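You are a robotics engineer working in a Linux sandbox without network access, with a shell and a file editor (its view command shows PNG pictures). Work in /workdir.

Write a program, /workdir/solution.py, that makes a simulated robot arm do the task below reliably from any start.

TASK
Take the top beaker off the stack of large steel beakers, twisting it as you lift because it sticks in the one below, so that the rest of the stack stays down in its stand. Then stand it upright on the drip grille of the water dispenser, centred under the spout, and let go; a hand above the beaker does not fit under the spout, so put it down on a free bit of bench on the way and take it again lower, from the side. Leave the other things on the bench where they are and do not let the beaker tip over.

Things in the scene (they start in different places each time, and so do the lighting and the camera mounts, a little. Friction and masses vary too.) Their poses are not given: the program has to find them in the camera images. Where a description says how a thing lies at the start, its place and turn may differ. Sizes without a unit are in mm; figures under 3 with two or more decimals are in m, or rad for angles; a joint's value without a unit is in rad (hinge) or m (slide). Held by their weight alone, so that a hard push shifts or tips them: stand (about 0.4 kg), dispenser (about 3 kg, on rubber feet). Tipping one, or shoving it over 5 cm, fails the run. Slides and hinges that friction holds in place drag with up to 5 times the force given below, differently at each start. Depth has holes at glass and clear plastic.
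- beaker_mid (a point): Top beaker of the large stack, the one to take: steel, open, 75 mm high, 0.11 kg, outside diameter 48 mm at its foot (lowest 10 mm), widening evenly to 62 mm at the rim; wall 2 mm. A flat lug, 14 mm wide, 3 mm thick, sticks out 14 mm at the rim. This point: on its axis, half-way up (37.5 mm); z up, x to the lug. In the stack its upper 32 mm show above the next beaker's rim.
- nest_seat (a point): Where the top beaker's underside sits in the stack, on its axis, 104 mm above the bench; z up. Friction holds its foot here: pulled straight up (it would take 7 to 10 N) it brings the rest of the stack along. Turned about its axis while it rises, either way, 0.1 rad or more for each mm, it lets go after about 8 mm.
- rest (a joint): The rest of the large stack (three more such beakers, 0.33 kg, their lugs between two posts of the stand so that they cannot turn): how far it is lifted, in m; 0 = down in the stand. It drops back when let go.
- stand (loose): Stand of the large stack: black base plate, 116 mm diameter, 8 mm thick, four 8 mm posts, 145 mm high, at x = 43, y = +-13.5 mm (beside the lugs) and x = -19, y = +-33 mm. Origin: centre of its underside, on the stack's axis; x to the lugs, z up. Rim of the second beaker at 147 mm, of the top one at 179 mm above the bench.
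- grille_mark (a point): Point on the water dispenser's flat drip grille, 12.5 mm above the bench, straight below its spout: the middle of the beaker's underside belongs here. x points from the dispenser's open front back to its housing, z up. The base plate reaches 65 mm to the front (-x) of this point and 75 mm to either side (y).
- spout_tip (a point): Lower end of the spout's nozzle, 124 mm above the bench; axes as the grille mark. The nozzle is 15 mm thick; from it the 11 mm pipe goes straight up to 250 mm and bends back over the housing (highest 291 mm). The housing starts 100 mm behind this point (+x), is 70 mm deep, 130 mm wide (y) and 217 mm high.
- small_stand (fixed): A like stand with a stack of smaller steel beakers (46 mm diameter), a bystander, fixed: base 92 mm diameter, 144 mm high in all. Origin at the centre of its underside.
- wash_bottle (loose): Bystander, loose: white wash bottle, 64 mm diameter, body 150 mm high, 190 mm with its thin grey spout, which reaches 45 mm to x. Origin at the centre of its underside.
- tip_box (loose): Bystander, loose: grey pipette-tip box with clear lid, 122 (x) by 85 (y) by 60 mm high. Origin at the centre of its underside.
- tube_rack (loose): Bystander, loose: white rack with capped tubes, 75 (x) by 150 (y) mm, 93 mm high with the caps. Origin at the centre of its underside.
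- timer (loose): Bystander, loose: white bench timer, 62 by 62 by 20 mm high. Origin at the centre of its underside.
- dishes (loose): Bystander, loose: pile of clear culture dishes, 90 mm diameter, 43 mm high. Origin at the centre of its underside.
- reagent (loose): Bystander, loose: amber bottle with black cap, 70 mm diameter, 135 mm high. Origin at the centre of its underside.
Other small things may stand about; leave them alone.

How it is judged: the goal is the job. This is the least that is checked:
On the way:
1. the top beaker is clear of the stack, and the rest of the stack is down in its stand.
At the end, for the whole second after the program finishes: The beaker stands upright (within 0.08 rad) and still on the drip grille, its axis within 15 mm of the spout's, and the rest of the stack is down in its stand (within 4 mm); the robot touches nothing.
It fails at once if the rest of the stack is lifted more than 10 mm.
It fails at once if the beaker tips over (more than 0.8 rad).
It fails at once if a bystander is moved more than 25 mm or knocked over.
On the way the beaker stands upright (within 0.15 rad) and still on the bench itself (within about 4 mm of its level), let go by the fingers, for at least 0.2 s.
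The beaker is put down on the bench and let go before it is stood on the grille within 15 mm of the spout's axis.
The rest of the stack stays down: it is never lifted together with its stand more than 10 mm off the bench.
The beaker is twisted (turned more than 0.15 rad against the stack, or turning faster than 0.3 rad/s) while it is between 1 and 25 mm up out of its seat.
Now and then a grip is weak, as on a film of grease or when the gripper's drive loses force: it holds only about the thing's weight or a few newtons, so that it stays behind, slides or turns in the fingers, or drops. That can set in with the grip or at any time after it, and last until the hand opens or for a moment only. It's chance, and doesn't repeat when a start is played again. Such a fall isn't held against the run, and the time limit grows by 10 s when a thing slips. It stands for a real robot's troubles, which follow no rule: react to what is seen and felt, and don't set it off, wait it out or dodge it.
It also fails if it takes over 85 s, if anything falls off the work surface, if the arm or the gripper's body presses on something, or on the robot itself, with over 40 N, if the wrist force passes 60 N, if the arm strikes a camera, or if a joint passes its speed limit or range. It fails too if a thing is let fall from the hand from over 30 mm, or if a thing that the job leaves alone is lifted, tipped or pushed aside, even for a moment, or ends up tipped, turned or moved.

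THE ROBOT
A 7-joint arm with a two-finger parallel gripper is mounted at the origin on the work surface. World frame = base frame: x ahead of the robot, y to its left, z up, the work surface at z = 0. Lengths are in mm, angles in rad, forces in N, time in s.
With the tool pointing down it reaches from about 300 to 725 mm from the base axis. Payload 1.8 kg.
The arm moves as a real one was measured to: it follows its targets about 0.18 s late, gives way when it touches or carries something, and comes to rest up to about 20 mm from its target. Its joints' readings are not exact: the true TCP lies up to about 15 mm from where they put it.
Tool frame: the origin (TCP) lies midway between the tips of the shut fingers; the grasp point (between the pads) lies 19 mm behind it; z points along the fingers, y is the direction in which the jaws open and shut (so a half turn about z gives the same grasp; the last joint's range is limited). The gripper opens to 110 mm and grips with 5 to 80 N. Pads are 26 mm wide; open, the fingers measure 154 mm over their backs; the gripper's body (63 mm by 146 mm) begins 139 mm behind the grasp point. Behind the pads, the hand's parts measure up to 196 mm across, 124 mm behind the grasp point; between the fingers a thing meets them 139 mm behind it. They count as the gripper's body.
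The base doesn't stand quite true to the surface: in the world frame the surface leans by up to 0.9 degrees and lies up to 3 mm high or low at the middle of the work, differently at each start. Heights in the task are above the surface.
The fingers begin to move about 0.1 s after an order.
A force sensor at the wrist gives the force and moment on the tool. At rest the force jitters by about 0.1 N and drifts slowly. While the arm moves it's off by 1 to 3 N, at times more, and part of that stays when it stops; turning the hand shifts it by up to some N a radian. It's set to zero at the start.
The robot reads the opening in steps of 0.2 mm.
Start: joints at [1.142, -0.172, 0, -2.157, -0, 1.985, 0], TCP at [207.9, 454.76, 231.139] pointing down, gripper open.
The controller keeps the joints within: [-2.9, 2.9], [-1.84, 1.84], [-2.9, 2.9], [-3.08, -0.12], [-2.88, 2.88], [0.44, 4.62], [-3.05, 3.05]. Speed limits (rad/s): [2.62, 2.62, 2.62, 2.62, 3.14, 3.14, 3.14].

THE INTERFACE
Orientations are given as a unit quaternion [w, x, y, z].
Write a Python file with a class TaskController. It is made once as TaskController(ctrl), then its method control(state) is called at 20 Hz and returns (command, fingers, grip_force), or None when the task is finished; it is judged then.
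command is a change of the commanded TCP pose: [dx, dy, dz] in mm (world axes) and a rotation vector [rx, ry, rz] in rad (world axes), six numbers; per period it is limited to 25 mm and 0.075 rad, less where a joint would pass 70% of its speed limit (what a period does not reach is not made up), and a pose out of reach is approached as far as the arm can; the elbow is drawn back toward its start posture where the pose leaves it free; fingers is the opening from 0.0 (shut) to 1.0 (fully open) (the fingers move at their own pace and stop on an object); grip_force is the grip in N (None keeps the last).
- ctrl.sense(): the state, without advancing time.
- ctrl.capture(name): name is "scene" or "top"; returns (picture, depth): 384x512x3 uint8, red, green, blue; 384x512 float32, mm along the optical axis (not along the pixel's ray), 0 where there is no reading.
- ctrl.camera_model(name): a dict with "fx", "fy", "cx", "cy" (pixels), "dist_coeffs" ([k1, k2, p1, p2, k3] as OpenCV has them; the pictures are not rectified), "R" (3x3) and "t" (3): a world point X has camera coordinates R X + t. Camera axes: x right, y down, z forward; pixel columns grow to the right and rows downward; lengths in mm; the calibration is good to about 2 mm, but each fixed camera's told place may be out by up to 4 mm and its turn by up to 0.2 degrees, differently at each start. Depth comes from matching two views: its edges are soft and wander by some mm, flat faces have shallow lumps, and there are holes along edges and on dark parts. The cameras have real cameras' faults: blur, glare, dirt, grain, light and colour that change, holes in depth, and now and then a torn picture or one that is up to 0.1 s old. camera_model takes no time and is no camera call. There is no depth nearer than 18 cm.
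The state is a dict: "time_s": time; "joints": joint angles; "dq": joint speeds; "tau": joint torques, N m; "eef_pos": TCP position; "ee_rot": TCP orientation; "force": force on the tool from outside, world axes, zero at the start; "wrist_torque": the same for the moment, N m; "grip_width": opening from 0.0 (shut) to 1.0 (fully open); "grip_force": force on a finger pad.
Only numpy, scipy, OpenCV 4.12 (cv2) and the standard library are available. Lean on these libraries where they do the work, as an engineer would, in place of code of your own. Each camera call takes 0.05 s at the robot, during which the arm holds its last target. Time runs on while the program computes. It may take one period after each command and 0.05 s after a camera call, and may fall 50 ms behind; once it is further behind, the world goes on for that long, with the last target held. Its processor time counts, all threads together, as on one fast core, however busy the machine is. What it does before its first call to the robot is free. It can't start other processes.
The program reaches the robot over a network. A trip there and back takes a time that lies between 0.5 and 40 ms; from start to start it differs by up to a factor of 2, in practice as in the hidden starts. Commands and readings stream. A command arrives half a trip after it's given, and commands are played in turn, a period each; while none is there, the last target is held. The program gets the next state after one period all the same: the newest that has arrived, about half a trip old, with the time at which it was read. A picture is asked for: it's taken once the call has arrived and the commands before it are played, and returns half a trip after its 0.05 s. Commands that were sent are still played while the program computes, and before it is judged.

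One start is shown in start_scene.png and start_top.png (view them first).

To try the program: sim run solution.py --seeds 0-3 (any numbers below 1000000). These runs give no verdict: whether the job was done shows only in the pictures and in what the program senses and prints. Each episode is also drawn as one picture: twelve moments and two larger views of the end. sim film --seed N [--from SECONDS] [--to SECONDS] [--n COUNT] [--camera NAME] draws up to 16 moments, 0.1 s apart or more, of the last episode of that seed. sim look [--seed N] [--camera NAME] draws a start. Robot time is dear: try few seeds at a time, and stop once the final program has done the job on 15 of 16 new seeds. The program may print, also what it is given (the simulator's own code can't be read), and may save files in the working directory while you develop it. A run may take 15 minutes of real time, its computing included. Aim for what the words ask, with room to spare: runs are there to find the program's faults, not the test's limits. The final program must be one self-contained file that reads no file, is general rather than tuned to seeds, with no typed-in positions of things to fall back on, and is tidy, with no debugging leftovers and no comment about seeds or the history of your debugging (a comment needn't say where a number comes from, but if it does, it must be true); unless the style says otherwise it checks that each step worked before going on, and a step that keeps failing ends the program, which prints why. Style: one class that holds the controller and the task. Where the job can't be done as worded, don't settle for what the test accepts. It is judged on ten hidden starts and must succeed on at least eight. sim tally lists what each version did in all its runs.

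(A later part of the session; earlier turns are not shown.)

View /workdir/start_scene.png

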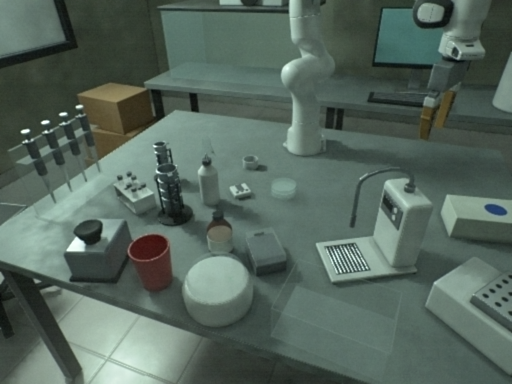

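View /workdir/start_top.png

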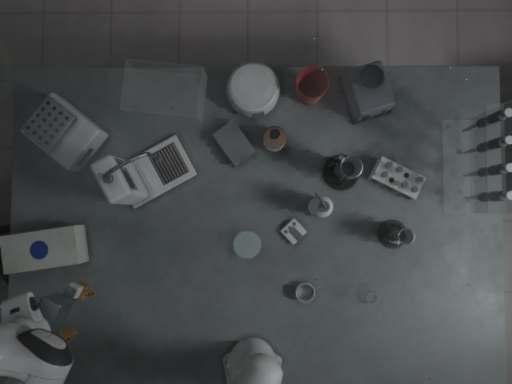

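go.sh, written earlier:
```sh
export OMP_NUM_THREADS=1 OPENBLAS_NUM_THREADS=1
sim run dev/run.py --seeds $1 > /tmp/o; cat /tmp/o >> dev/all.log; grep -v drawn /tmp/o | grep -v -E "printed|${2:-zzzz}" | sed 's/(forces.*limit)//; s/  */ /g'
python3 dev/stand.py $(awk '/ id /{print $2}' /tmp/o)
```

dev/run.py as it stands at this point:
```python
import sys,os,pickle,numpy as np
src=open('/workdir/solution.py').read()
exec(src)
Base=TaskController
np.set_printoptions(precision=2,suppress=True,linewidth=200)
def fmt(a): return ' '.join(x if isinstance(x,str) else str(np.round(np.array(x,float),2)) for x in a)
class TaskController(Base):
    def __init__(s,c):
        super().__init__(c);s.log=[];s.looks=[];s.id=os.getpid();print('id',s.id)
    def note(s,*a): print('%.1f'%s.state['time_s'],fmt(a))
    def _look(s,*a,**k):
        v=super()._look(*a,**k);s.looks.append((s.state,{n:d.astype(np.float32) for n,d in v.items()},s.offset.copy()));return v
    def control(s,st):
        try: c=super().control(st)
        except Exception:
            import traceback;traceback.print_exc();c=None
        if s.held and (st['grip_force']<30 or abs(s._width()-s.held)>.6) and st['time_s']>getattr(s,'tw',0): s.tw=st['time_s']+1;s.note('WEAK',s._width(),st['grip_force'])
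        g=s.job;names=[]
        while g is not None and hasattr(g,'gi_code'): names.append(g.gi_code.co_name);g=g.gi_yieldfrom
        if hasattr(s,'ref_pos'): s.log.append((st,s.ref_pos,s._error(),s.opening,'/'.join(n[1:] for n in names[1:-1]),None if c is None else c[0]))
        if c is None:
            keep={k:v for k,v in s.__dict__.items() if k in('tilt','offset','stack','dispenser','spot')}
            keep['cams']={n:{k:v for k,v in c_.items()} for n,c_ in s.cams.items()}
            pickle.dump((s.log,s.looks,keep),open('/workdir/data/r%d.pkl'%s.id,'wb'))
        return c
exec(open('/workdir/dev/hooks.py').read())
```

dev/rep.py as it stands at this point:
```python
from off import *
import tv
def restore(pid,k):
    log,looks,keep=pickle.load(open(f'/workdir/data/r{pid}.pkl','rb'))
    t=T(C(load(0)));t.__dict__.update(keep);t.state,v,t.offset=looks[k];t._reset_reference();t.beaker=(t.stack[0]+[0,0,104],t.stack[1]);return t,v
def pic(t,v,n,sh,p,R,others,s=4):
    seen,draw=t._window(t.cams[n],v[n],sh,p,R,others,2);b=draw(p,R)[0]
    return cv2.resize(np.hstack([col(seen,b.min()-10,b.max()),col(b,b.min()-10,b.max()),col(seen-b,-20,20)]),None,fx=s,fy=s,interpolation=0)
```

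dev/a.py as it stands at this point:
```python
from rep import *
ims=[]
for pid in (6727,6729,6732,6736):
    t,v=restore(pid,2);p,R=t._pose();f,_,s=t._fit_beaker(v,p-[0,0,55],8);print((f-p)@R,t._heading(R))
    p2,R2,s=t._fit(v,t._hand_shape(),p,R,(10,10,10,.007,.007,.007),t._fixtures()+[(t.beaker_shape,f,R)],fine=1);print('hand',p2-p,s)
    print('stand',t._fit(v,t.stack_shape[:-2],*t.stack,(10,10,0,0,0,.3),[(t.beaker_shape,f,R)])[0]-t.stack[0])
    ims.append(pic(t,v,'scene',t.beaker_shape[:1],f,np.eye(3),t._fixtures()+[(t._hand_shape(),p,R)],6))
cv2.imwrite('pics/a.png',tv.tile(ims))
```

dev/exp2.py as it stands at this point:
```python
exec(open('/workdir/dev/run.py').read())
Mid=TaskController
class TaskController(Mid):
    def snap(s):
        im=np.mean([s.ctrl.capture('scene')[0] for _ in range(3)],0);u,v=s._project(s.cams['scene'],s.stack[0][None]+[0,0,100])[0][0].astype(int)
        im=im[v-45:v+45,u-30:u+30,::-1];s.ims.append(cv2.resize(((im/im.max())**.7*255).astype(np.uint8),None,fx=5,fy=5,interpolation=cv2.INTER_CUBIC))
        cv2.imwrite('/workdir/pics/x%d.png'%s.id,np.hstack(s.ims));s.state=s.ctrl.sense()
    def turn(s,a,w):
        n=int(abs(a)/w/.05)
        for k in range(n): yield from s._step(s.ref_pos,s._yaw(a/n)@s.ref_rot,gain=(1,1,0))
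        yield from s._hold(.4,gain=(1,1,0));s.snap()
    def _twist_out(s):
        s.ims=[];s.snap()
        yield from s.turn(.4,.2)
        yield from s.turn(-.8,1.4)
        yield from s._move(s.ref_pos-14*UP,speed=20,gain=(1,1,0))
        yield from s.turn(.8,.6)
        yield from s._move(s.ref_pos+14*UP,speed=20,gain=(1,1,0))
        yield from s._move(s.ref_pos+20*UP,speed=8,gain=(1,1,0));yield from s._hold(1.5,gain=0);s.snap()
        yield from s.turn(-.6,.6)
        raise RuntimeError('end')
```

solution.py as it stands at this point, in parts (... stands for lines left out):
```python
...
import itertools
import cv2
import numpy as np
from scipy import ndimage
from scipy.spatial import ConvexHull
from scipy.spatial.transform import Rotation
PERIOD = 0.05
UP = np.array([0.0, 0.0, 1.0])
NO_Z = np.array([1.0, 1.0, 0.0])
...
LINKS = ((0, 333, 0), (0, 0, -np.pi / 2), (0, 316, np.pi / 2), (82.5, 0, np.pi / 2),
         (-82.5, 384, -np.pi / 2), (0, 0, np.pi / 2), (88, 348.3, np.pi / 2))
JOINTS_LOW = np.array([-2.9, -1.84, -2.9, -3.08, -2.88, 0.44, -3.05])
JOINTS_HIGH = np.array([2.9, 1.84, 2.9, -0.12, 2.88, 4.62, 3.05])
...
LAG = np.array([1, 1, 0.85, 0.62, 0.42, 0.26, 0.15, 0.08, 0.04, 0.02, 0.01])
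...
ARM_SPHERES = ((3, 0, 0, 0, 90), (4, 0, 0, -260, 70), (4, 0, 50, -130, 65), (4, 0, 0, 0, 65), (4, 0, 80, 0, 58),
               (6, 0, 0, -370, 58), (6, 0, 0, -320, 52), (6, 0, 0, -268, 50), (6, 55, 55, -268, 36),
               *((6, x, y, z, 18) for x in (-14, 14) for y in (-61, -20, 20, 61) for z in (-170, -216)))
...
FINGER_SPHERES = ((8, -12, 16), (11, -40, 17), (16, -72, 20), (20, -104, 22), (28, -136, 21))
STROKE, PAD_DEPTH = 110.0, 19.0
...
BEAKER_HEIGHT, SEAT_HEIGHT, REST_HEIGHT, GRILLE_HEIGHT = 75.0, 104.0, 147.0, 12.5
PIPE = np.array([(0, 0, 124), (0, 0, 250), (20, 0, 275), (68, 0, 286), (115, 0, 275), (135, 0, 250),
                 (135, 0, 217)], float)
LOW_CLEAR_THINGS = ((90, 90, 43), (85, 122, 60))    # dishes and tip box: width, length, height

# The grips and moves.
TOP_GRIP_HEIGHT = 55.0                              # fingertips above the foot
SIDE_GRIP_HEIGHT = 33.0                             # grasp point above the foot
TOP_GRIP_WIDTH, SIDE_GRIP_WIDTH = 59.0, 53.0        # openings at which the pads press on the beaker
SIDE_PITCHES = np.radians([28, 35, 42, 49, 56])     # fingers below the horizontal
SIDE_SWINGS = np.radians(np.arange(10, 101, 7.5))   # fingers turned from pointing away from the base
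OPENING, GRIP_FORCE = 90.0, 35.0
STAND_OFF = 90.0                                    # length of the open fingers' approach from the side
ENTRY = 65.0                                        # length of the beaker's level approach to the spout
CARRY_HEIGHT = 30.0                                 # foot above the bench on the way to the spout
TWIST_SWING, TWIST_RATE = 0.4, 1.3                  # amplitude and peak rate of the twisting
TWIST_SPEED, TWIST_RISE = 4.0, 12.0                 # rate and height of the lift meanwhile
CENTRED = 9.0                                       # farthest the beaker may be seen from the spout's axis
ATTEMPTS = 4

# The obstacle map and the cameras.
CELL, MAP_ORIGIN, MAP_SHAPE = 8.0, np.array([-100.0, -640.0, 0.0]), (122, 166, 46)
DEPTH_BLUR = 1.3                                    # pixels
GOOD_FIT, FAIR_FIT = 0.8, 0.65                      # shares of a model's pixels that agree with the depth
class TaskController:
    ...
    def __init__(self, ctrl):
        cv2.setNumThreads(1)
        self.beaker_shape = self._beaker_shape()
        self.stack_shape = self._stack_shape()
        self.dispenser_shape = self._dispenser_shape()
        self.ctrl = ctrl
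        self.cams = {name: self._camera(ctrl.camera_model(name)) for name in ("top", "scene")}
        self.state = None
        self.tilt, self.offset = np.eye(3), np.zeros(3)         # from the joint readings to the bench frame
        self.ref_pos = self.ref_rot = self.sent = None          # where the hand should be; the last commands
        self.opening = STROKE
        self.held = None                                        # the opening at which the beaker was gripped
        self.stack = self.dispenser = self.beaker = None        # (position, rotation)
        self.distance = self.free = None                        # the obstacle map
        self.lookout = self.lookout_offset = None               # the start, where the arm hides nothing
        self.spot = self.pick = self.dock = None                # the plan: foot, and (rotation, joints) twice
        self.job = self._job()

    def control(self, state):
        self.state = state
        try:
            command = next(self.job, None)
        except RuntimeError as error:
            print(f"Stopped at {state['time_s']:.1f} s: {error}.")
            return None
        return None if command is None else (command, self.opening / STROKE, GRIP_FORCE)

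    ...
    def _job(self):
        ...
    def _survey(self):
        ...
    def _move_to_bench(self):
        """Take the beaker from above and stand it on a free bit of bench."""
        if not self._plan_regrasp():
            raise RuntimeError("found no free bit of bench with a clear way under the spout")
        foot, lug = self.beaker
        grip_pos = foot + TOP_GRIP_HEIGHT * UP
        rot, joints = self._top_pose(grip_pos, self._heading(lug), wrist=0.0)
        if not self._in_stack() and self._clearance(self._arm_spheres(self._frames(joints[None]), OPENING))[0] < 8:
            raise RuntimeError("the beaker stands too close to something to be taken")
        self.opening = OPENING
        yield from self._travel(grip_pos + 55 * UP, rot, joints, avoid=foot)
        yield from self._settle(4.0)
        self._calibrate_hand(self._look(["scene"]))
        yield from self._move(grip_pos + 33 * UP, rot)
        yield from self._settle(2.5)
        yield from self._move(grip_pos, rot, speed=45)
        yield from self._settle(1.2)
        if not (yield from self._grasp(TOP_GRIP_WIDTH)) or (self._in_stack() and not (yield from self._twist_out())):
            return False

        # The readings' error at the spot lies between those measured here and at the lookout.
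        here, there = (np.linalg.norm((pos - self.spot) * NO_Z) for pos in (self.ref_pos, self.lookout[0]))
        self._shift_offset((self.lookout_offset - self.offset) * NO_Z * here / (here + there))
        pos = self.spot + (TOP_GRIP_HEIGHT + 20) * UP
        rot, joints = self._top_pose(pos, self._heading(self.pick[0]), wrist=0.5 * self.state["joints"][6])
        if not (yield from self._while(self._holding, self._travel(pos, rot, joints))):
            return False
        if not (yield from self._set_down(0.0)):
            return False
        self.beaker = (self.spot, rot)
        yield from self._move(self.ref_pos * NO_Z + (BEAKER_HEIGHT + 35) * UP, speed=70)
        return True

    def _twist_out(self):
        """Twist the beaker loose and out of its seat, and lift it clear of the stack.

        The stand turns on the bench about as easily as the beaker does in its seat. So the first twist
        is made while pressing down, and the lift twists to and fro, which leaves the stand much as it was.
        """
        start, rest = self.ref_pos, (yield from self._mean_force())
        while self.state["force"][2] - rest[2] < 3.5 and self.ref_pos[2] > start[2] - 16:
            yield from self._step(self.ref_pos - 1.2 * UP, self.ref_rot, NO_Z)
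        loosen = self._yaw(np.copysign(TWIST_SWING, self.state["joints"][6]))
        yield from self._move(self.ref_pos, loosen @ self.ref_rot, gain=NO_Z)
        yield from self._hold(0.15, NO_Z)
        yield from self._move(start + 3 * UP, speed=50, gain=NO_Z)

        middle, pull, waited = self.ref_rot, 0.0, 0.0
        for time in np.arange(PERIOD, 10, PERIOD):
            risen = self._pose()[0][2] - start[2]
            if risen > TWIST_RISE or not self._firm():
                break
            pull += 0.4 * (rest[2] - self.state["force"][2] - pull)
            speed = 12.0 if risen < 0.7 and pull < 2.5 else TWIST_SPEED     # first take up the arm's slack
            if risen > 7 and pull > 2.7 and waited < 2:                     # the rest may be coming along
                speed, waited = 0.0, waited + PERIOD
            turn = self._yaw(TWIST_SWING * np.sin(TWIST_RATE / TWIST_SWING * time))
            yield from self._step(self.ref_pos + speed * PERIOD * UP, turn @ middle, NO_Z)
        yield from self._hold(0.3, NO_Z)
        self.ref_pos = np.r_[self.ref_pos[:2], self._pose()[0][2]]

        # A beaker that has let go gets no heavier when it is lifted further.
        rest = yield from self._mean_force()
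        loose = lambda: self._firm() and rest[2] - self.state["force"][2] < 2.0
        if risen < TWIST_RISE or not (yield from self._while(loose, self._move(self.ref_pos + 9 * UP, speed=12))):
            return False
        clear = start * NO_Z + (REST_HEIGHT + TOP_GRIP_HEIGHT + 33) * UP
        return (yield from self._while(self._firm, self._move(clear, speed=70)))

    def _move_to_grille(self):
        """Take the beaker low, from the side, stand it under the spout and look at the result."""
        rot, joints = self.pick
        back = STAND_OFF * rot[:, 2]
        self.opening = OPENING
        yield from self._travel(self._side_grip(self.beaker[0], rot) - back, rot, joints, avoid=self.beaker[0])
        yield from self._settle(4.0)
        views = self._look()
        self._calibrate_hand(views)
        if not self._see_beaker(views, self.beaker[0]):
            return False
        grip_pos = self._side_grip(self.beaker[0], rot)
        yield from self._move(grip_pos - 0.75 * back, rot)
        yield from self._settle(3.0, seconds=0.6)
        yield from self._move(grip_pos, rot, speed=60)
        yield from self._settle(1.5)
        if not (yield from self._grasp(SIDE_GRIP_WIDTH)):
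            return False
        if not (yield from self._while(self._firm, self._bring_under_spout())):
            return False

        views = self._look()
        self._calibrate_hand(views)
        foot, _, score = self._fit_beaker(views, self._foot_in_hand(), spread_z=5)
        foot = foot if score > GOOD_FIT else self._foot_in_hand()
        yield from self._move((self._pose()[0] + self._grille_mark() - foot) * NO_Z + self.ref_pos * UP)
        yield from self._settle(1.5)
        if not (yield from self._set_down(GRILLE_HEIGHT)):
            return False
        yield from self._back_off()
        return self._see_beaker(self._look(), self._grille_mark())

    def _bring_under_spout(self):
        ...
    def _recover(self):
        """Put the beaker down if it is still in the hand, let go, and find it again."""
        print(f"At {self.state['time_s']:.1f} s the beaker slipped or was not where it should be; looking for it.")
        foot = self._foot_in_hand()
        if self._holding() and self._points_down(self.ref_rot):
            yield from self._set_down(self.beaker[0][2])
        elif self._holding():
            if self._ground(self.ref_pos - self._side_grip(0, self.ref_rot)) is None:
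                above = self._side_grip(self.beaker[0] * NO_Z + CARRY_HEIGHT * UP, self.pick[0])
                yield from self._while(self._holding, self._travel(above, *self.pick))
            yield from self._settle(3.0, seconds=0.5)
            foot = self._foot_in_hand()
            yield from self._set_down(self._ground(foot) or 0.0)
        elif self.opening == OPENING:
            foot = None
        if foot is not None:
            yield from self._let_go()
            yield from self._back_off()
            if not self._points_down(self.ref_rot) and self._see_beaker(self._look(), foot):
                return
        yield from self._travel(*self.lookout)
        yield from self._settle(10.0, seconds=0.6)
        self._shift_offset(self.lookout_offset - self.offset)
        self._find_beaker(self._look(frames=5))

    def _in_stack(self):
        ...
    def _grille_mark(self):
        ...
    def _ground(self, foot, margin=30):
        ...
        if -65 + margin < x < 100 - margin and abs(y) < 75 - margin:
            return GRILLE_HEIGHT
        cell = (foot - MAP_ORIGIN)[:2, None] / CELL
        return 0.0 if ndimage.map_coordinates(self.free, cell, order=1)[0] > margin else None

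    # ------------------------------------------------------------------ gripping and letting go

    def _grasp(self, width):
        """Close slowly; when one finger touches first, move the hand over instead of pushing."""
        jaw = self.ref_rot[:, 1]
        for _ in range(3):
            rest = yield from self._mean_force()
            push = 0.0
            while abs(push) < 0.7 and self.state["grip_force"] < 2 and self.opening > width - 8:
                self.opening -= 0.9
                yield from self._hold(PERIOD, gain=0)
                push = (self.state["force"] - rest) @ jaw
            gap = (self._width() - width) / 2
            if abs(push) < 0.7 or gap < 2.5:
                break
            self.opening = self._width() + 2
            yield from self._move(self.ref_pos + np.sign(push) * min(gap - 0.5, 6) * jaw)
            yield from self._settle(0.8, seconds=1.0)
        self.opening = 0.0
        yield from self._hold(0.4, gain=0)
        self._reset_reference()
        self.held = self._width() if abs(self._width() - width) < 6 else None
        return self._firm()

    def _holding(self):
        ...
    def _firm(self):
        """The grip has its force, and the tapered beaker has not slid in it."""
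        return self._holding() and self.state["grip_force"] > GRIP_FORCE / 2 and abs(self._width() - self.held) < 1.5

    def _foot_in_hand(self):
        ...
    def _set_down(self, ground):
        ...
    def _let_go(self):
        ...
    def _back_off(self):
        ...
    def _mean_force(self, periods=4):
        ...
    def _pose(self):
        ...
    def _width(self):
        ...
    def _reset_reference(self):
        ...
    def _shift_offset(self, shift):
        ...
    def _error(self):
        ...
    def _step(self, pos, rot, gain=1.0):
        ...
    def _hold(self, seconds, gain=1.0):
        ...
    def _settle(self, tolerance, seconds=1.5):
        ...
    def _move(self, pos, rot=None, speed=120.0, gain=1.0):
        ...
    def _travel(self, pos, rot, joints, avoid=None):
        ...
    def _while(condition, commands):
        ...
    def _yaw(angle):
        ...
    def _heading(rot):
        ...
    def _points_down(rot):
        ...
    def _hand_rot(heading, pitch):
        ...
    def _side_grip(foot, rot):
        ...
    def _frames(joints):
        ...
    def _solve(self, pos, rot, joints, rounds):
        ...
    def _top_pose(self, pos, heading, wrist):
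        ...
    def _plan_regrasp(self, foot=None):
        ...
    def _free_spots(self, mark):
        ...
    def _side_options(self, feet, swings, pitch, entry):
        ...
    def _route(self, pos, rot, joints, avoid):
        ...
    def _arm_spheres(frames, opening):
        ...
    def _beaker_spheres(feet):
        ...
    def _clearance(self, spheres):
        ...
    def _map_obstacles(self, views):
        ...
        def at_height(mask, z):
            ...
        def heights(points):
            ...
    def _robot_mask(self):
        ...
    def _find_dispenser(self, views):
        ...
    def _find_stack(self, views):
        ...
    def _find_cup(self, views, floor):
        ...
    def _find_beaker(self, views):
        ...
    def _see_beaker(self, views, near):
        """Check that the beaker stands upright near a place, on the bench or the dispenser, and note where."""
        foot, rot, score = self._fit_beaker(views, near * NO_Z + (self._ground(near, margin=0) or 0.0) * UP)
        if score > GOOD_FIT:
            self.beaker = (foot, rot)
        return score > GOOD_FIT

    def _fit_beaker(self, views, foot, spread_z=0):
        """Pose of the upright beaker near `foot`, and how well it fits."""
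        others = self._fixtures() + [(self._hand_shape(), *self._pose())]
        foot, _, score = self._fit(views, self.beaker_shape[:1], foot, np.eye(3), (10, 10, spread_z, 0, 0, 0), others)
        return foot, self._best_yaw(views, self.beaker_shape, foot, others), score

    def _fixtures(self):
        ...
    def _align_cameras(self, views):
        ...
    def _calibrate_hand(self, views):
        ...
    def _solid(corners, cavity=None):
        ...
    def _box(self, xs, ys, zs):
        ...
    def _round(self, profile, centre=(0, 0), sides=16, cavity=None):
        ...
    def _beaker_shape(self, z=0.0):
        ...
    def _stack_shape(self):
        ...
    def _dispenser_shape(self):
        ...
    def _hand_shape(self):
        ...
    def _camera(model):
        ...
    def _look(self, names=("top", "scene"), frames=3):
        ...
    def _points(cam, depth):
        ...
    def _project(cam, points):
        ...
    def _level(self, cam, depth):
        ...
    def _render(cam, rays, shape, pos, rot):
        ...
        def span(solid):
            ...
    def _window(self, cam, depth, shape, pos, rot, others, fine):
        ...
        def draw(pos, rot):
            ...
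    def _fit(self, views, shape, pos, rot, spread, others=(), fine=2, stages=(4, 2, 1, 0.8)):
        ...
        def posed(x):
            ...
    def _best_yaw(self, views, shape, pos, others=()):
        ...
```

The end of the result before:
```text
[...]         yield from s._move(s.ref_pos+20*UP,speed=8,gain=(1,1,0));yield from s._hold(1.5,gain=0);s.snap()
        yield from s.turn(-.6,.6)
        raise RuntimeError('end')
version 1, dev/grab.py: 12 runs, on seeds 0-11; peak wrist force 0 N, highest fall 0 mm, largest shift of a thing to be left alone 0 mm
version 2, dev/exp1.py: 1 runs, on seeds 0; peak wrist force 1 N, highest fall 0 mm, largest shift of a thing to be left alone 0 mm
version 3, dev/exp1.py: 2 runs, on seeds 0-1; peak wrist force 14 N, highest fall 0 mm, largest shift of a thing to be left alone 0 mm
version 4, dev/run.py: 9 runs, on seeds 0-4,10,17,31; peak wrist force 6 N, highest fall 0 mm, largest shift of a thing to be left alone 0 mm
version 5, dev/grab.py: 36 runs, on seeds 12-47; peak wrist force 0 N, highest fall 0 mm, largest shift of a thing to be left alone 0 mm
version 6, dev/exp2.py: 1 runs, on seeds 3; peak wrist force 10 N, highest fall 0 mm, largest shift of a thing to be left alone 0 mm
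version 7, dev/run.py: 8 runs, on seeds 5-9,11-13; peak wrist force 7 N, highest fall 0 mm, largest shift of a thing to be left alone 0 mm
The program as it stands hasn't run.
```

```bash
cd /workdir && sed -i "s/if hasattr(s,'ref_pos'): s.log/if s.ref_pos is not None: s.log/" dev/run.py && time bash dev/go.sh 22,32
```

```text
seed 22: ran (54.21 s, 0.88 s of it while the program computed)
 peaks : {'wrist_N': 5.42, 'joint_speed': 0.41}
 id 13732
 0.8 find_dispenser [611.4 336.66 0. ] 2.14 0.97
 0.8 find_stack [ 443.37 -373.03 0. ] 2.15 0.98
 0.8 shift_offset [-5.63 -2.69 -2.8 ] 0.94
 0.8 plan_regrasp [404. 296. 0.] [28. 91.23 76.26]
 0.8 route 246.32 4.9
 8.1 shift_offset [7.3 8.7 0.18] 0.92
 21.7 shift_offset [-5.28 -6.29 -0. ] 0.92
 21.7 route 255.0 4.65
 30.4 route 130.0 4.2
 36.5 shift_offset [4.1 2.75 6.45] 0.97
 36.5 fit_beaker [402.17 303.47 0. ] [-1.83 7.47 0. ] -1.57 0.98
 43.4 route 54.08 1.6
 47.4 shift_offset [-0.87 0.16 -2.25] 0.93
 47.4 fit_beaker [611.56 334.71 28.93] [-0.69 -1.05 2.41] 3.14 0.98
 52.9 fit_beaker [611.87 338.7 12.5 ] [-0.28 2.76 0. ] 1.31 0.98
 The beaker stands on the grille, 2.8 mm from the spout's axis.
seed 32: ran (58.51 s, 1.14 s of it while the program computed)
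 peaks : {'wrist_N': 6.32, 'joint_speed': 0.41}
 id 13730
 0.9 find_dispenser [521.08 310.05 0. ] 1.88 0.96
 0.9 find_stack [ 472.84 -261.99 0. ] -3.07 0.99
 0.9 shift_offset [-7.84 3.63 2.71] 0.95
 0.9 plan_regrasp [380. 248. 0.] [28. 88.13 63.35]
 0.9 route 227.59 4.15
 7.5 shift_offset [6.27 6.47 2.28] 0.93
 24.3 shift_offset [-4.11 -4.25 -0. ] 0.93
 24.3 route 235.0 3.85
 32.2 route 130.0 4.2
 38.4 shift_offset [3.55 2.5 0.49] 0.94
 38.4 fit_beaker [377.02 249.44 0. ] [-2.98 1.44 0. ] -1.57 0.97
 45.3 route 54.08 1.4
 50.2 shift_offset [ 0.46 -0.77 -1.72] 0.94
 50.2 fit_beaker [521.26 307.56 25.52] [-1.75 -2.77 0.08] -2.09 0.97
 57.1 fit_beaker [522.42 313.13 12.5 ] [1.17 1.77 0. ] -2.09 0.97
 The beaker stands on the grille, 2.1 mm from the spout's axis.
2 run
13732 stand moved [ 0.7 -1.6] turned 0.09 score 0.98
13730 stand moved [1.5 3.3] turned 0.05 score 0.95

real	3m20.037s
user	0m2.623s
sys	0m0.258s
```

```bash
cd /workdir && export OMP_NUM_THREADS=1; cat > dev/tw.py <<'E'
import sys,pickle,numpy as np,cv2
ims=[]
for pid in sys.argv[1:]:
    log,_,_=pickle.load(open(f'/workdir/data/r{pid}.pkl','rb'))
    L=[l for l in log if 'twist_out' in l[4]]
    t=np.array([l[0]['time_s'] for l in L]);t-=t[0]
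    z=np.array([l[0]['eef_pos'][2] for l in L]);z-=z[0]
    F=np.array([l[0]['force'][2] for l in L]);F-=F[:4].mean()
    M=np.array([l[0]['wrist_torque'][2] for l in L]);M-=M[:4].mean()
    q=np.array([l[0]['joints'][6] for l in L]);q-=q[0]
    w=np.array([l[0]['grip_width']*110 for l in L]);w-=w[0]
    im=np.full((300,640,3),255,np.uint8)
    for k in range(-5,6): cv2.line(im,(0,150-k*25),(640,150-k*25),(200,200,200) if k else (0,0,0))
    for y,c in ((z/4,(0,0,0)),(F,(0,0,255)),(M*25,(255,0,0)),(q*5,(0,160,0)),(w,(255,0,255))):
        cv2.polylines(im,[np.c_[t*55,150-y*25].astype(np.int32)],0,c,1,cv2.LINE_AA)
    cv2.putText(im,pid,(5,15),0,.5,0);ims.append(im)
while len(ims)%2: ims.append(ims[0]*0)
cv2.imwrite('pics/a.png',np.vstack([np.hstack(ims[i:i+2]) for i in range(0,len(ims),2)]))
E
python3 dev/tw.py $(grep ' id ' dev/all.log | tail -8 | awk '{print $2}'); ls -t pics | head -3
```

View /workdir/pics/a.png

```text
a.png
film_71_32.png
film_71_22.png
```

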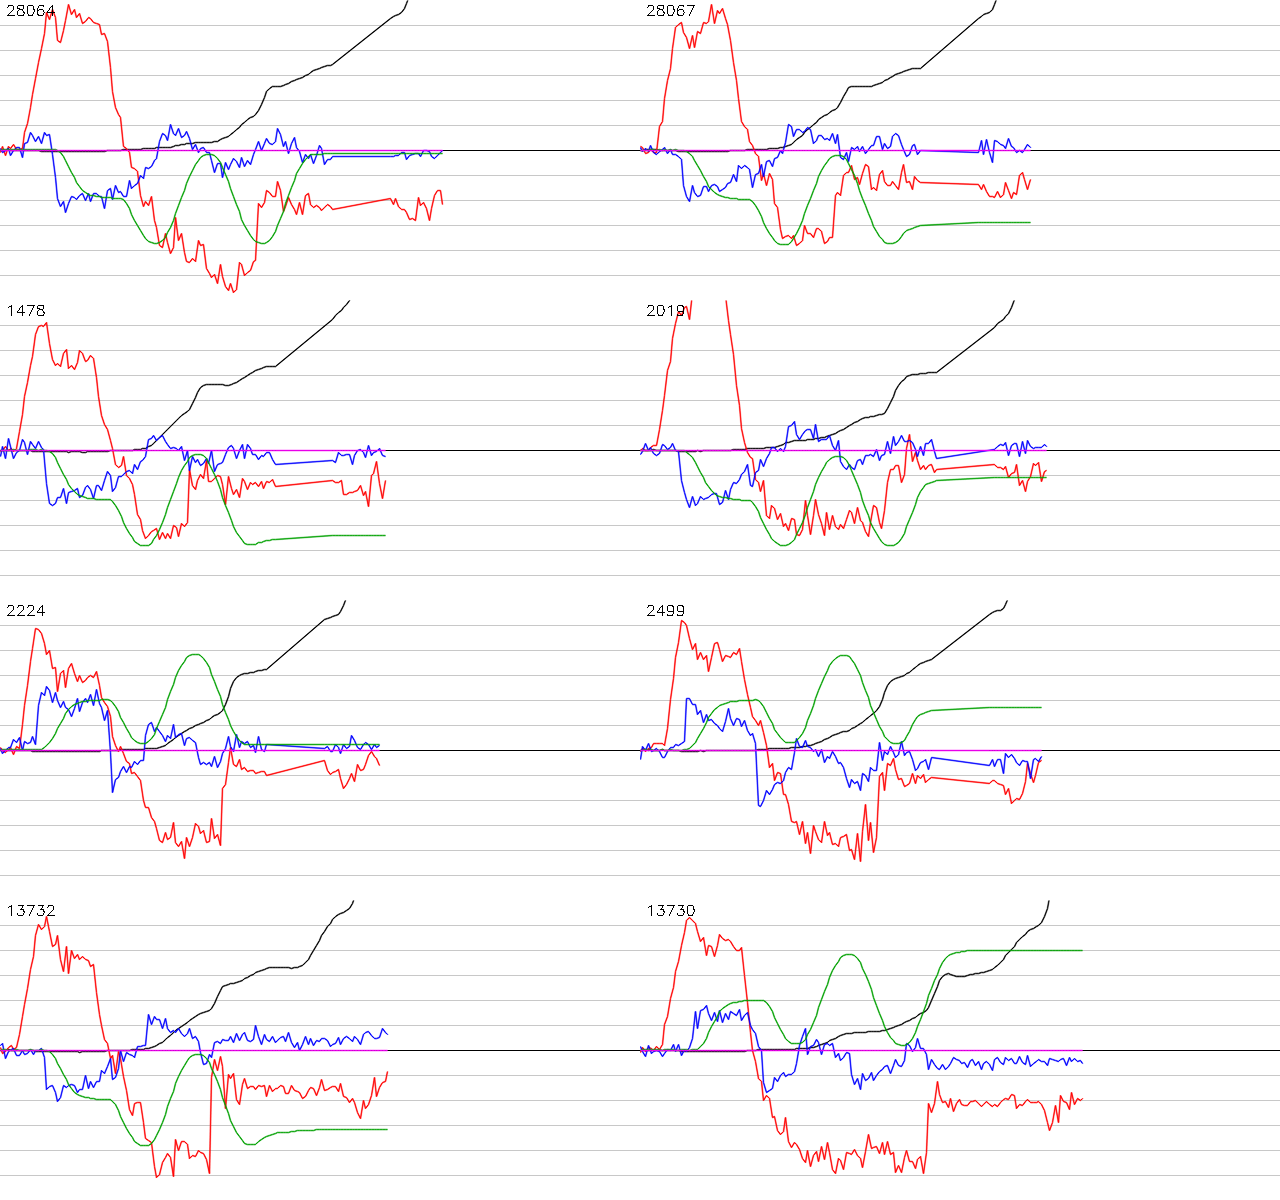

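```bash
cd /workdir && cp solution.py dev/v2.py && python3 - <<'E'
s=open('solution.py').read()
a=s.index("        middle, pull, waited = self.ref_rot");b=s.index("    def _move_to_grille")
s=s[:a]+'''        # The pull falls sharply when the seat lets go. Until then the rest may be coming along, so the
        # hand rises only so far under load, and then twists on the spot.
        middle, last = self.ref_rot, 0.0
        pull = most = dragged = waited = 0.0
        for time in np.arange(PERIOD, 14, PERIOD):
            risen = self._pose()[0][2] - start[2]
            if risen > TWIST_RISE or waited > 2.5 or not self._firm():
                break
            pull += 0.4 * (rest[2] - self.state["force"][2] - pull)
            most = max(most, pull)
            loaded = pull > max(2.0, most - 1.5)
            dragged, last = dragged + loaded * (risen - last), risen
            if loaded and dragged > MOST_DRAG:
                speed, waited = 0.0, waited + PERIOD
            elif risen < 0.7 and pull < 2.5:                                # take up the arm's slack
                speed = 3 * TWIST_SPEED
            else:
                speed = TWIST_SPEED if loaded or risen < 10 else 2 * TWIST_SPEED
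            turn = self._yaw(TWIST_SWING * np.sin(TWIST_RATE / TWIST_SWING * time))
            yield from self._step(self.ref_pos + speed * PERIOD * UP, turn @ middle, NO_Z)
        self.ref_pos = np.r_[self.ref_pos[:2], self._pose()[0][2]]
        clear = start * NO_Z + (REST_HEIGHT + TOP_GRIP_HEIGHT + 33) * UP
        return risen > TWIST_RISE and (yield from self._while(self._firm, self._move(clear, speed=70)))

'''+s[b:]
def rep(a,b):
    global s
    assert s.count(a)==1,(a,s.count(a));s=s.replace(a,b)
rep("TWIST_SPEED, TWIST_RISE = 4.0, 12.0                 # rate and height of the lift meanwhile\n",
"TWIST_SPEED, TWIST_RISE = 4.0, 28.0                 # rate and height of the lift meanwhile\nMOST_DRAG = 7.5                                     # farthest the beaker is lifted before it has let go\n")
rep("OPENING, GRIP_FORCE = 90.0, 35.0\n","TOP_GRIP_FORCE, SIDE_GRIP_FORCE = 35.0, 10.0        # a hard grip on the taper would wedge the beaker upward\nOPENING = 90.0\n")
rep("self.opening = STROKE\n","self.opening, self.grip_force = STROKE, TOP_GRIP_FORCE\n")
rep("self.opening / STROKE, GRIP_FORCE)","self.opening / STROKE, self.grip_force)")
rep("self._grasp(TOP_GRIP_WIDTH)) or (self._in_stack() and not (yield from self._twist_out())):\n            return False",
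"self._grasp(TOP_GRIP_WIDTH, TOP_GRIP_FORCE)):\n            return False\n        if self._in_stack() and not (yield from self._twist_out()):\n            return False")
rep("self._grasp(SIDE_GRIP_WIDTH)","self._grasp(SIDE_GRIP_WIDTH, SIDE_GRIP_FORCE)")
rep("def _grasp(self, width):","def _grasp(self, width, force):")
rep("        jaw = self.ref_rot[:, 1]\n","        jaw, self.grip_force = self.ref_rot[:, 1], force\n")
rep('''        return self._holding() and self.state["grip_force"] > GRIP_FORCE / 2 and abs(self._width() - self.held) < 1.5''',
'''        strong = self.state["grip_force"] > self.grip_force / 2
        return self._holding() and strong and abs(self._width() - self.held) < 1.5''')
open('solution.py','w').write(s)
r=open('dev/run.py').read()
r=r.replace("st['grip_force']<30","st['grip_force']<.8*s.grip_force")
open('dev/run.py','w').write(r)
E
cat > dev/inj.py <<'E'
exec(open('/workdir/dev/run.py').read())
Mid=TaskController
PHASE,DELAY,KIND,DUR=open('/workdir/dev/inj.txt').read().split();DELAY=float(DELAY);DUR=float(DUR)
class TaskController(Mid):
    t0=None;over=False
    def control(s,st):
        c=super().control(st)
        if c is None: return c
        t=st['time_s']
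        if s.t0 is None and s.held and PHASE in s.log[-1][4]: s.t0=t+DELAY
        if s.t0 is not None and t>s.t0 and not s.over:
            if not hasattr(s,'w'): s.w=s.held or 55;s.note('INJECT',PHASE,KIND)
            if s.opening>50 or t>s.t0+DUR: s.over=True;return c
            if KIND=='low': return c[0],c[1],5
            if KIND=='open': return c[0],(s.w+4)/110,c[2]
            if KIND=='wide': return c[0],(s.w+14)/110,c[2]
        return c
E
sed -i 's#sim run dev/run.py#sim run ${P:-dev/run.py}#' dev/go.sh
echo "twist_out 2.0 open 1.6" > dev/inj.txt; P=dev/inj.py bash dev/go.sh 21 'find_|route'
```

```text
seed 21: ran (81.75 s, 1.66 s of it while the program computed)
 peaks : {'wrist_N': 8.9, 'joint_speed': 0.4}
 id 18284
 0.7 shift_offset [-2.05 1.35 -1.11] 0.95
 0.7 plan_regrasp [284. 128. 0.] [ 28. 109.26 86.82]
 9.3 shift_offset [ 9.13 9.73 -0.55] 0.95
 17.8 INJECT twist_out open
 18.0 WEAK 58.24 9.48
 At 18.1 s the beaker slipped or was not where it should be; looking for it.
 19.0 WEAK 60.23 1.39
 28.3 shift_offset [-9.13 -9.73 0.55] 0.95
 28.9 fit_beaker [ 499.98 -367.79 104.8 ] [-0.21 -0.38 0.8 ] -1.83 0.97
 28.9 plan_regrasp [284. 128. 0.] [ 28. 109.26 86.82]
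 36.9 shift_offset [ 9.26 8.58 -1.17] 0.94
 50.5 shift_offset [-5.71 -5.29 0. ] 0.94
 63.5 shift_offset [6.53 5.59 4.02] 0.97
 63.5 fit_beaker [281.73 128.03 0. ] [-2.27 0.03 0. ] -1.05 0.97
 74.7 shift_offset [-0.3 -0.47 1.99] 0.93
 74.7 fit_beaker [448.13 132.05 31.84] [-0.68 -2.86 -0.81] -1.57 0.98
 80.4 fit_beaker [450.23 135.39 12.5 ] [ 0.3 -0.65 0. ] -1.57 0.97
 The beaker stands on the grille, 0.7 mm from the spout's axis.
1 run
18284 stand moved [3.2 2.3] turned 0.32 score 0.95
```

```bash
cd /workdir && python3 - <<'E'
s=open('solution.py').read()
def rep(a,b):
    global s
    assert s.count(a)==1,(a,s.count(a));s=s.replace(a,b)
rep('''            if not self._points_down(self.ref_rot) and self._see_beaker(self._look(), foot):
                return
''','''            views = self._look()
            if self._see_seated(views) if self._in_stack() else self._see_beaker(views, foot):
                return
''')
rep('''        middle, last = self.ref_rot, 0.0
''','''        middle, last = self.ref_rot, 0.0
        self.beaker = (self.beaker[0], middle)
''')
rep('''    def _fit_beaker(self''','''    def _see_seated(self, views):
        """Check that the beaker is back in its seat, with the arm above it, and note where."""
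        foot, _, score = self._fit_beaker(views, self.beaker[0], spread_z=5)
        seated = score > GOOD_FIT and np.linalg.norm(foot - self.beaker[0]) < 12
        if seated:
            self.beaker = (foot, self.beaker[1])
        return seated

    def _fit_beaker(self''')
open('solution.py','w').write(s)
E
echo "twist_out 5.5 wide 9" > dev/inj.txt; P=dev/inj.py bash dev/go.sh 42 'find_|route'
echo "bring_under 2.5 low 99" > dev/inj.txt; P=dev/inj.py bash dev/go.sh 46 'find_|route'
```

```text
seed 42: stopped at 85.00 s: out of time (85.0 s, 1.41 s of it while the program computed)
 peaks : {'wrist_N': 7.99, 'joint_speed': 0.4}
 id 21255
 0.8 shift_offset [-7.62 -0.01 -2.78] 0.93
 0.8 plan_regrasp [284. 128. 0.] [ 35. 124.26 68.9 ]
 8.6 shift_offset [8.72 4.77 2.24] 0.93
 19.6 INJECT twist_out wide
 At 19.8 s the beaker slipped or was not where it should be; looking for it.
 19.8 WEAK 60.72 0.46
 20.8 WEAK 71.67 0.06
 21.9 WEAK 71.67 0.43
 22.9 WEAK 71.67 0.49
 26.1 fit_beaker [ 597.14 -155.07 107.24] [4.21 0.61 3.24] 0.0 0.95
 26.1 plan_regrasp [284. 128. 0.] [ 35. 124.26 68.9 ]
 28.2 shift_offset [1.4 0.25 0.51] 0.84
 At 42.4 s the beaker slipped or was not where it should be; looking for it.
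 48.6 fit_beaker [ 594.79 -156.97 107.77] [-2.35 -1.89 0.53] 0.0 0.9
 48.6 plan_regrasp [284. 128. 0.] [ 35. 124.26 68.9 ]
 50.7 shift_offset [ 1.11 -0.37 -0.28] 0.91
 At 63.6 s the beaker slipped or was not where it should be; looking for it.
 69.2 fit_beaker [ 595.26 -157.56 108.1 ] [ 0.47 -0.6 0.33] 0.0 0.91
 69.2 plan_regrasp [284. 128. 0.] [ 35. 124.26 68.9 ]
 71.4 shift_offset [-0.97 0.14 -0.27] 0.93
 84.6 shift_offset [-5.69 -2.67 -0. ] 0.93
1 run
seed 46: ran (53.39 s, 1.43 s of it while the program computed)
 peaks : {'wrist_N': 7.76, 'joint_speed': 0.41}
 id 23928
 0.8 shift_offset [-4.4 -1.32 -6.48] 0.94
 0.8 plan_regrasp [308. 56. 0.] [ 28. 110.3 76.11]
 8.3 shift_offset [ 7.35 8.2 -0.92] 0.92
 21.6 shift_offset [-3.8 -4.23 0. ] 0.92
 33.5 shift_offset [7.22 1.66 5.02] 0.97
 33.5 fit_beaker [308.13 53.1 0. ] [ 0.13 -2.9 0. ] 1.83 0.99
 45.4 shift_offset [-2.58 -2.6 0.48] 0.95
 45.4 fit_beaker [508.18 120.25 27.95] [-0.71 -0.63 -1.93] 3.14 0.95
 52.0 fit_beaker [510.43 125.13 12.5 ] [-1.12 1.24 0. ] 1.31 0.93
 The beaker stands on the grille, 1.7 mm from the spout's axis.
1 run
23928 stand moved [0.5 1.6] turned 0.13 score 0.97
Traceback (most recent call last):
  File "/workdir/dev/stand.py", line 9, in <module>
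    for pid in sys.argv[1:]: print(pid,stand(pid,ims))
                                       ~~~~~^^^^^^^^^
  File "/workdir/dev/stand.py", line 3, in stand
    t,v=restore(pid,-1);sh=t.stack_shape[:-2];top={'top':v['top']}
        ~~~~~~~^^^^^^^^
  File "/workdir/dev/rep.py", line 4, in restore
    log,looks,keep=pickle.load(open(f'/workdir/data/r{pid}.pkl','rb'))
                               ~~~~^^^^^^^^^^^^^^^^^^^^^^^^^^^^^^^^^^
FileNotFoundError: [Errno 2] No such file or directory: '/workdir/data/r21255.pkl'
```

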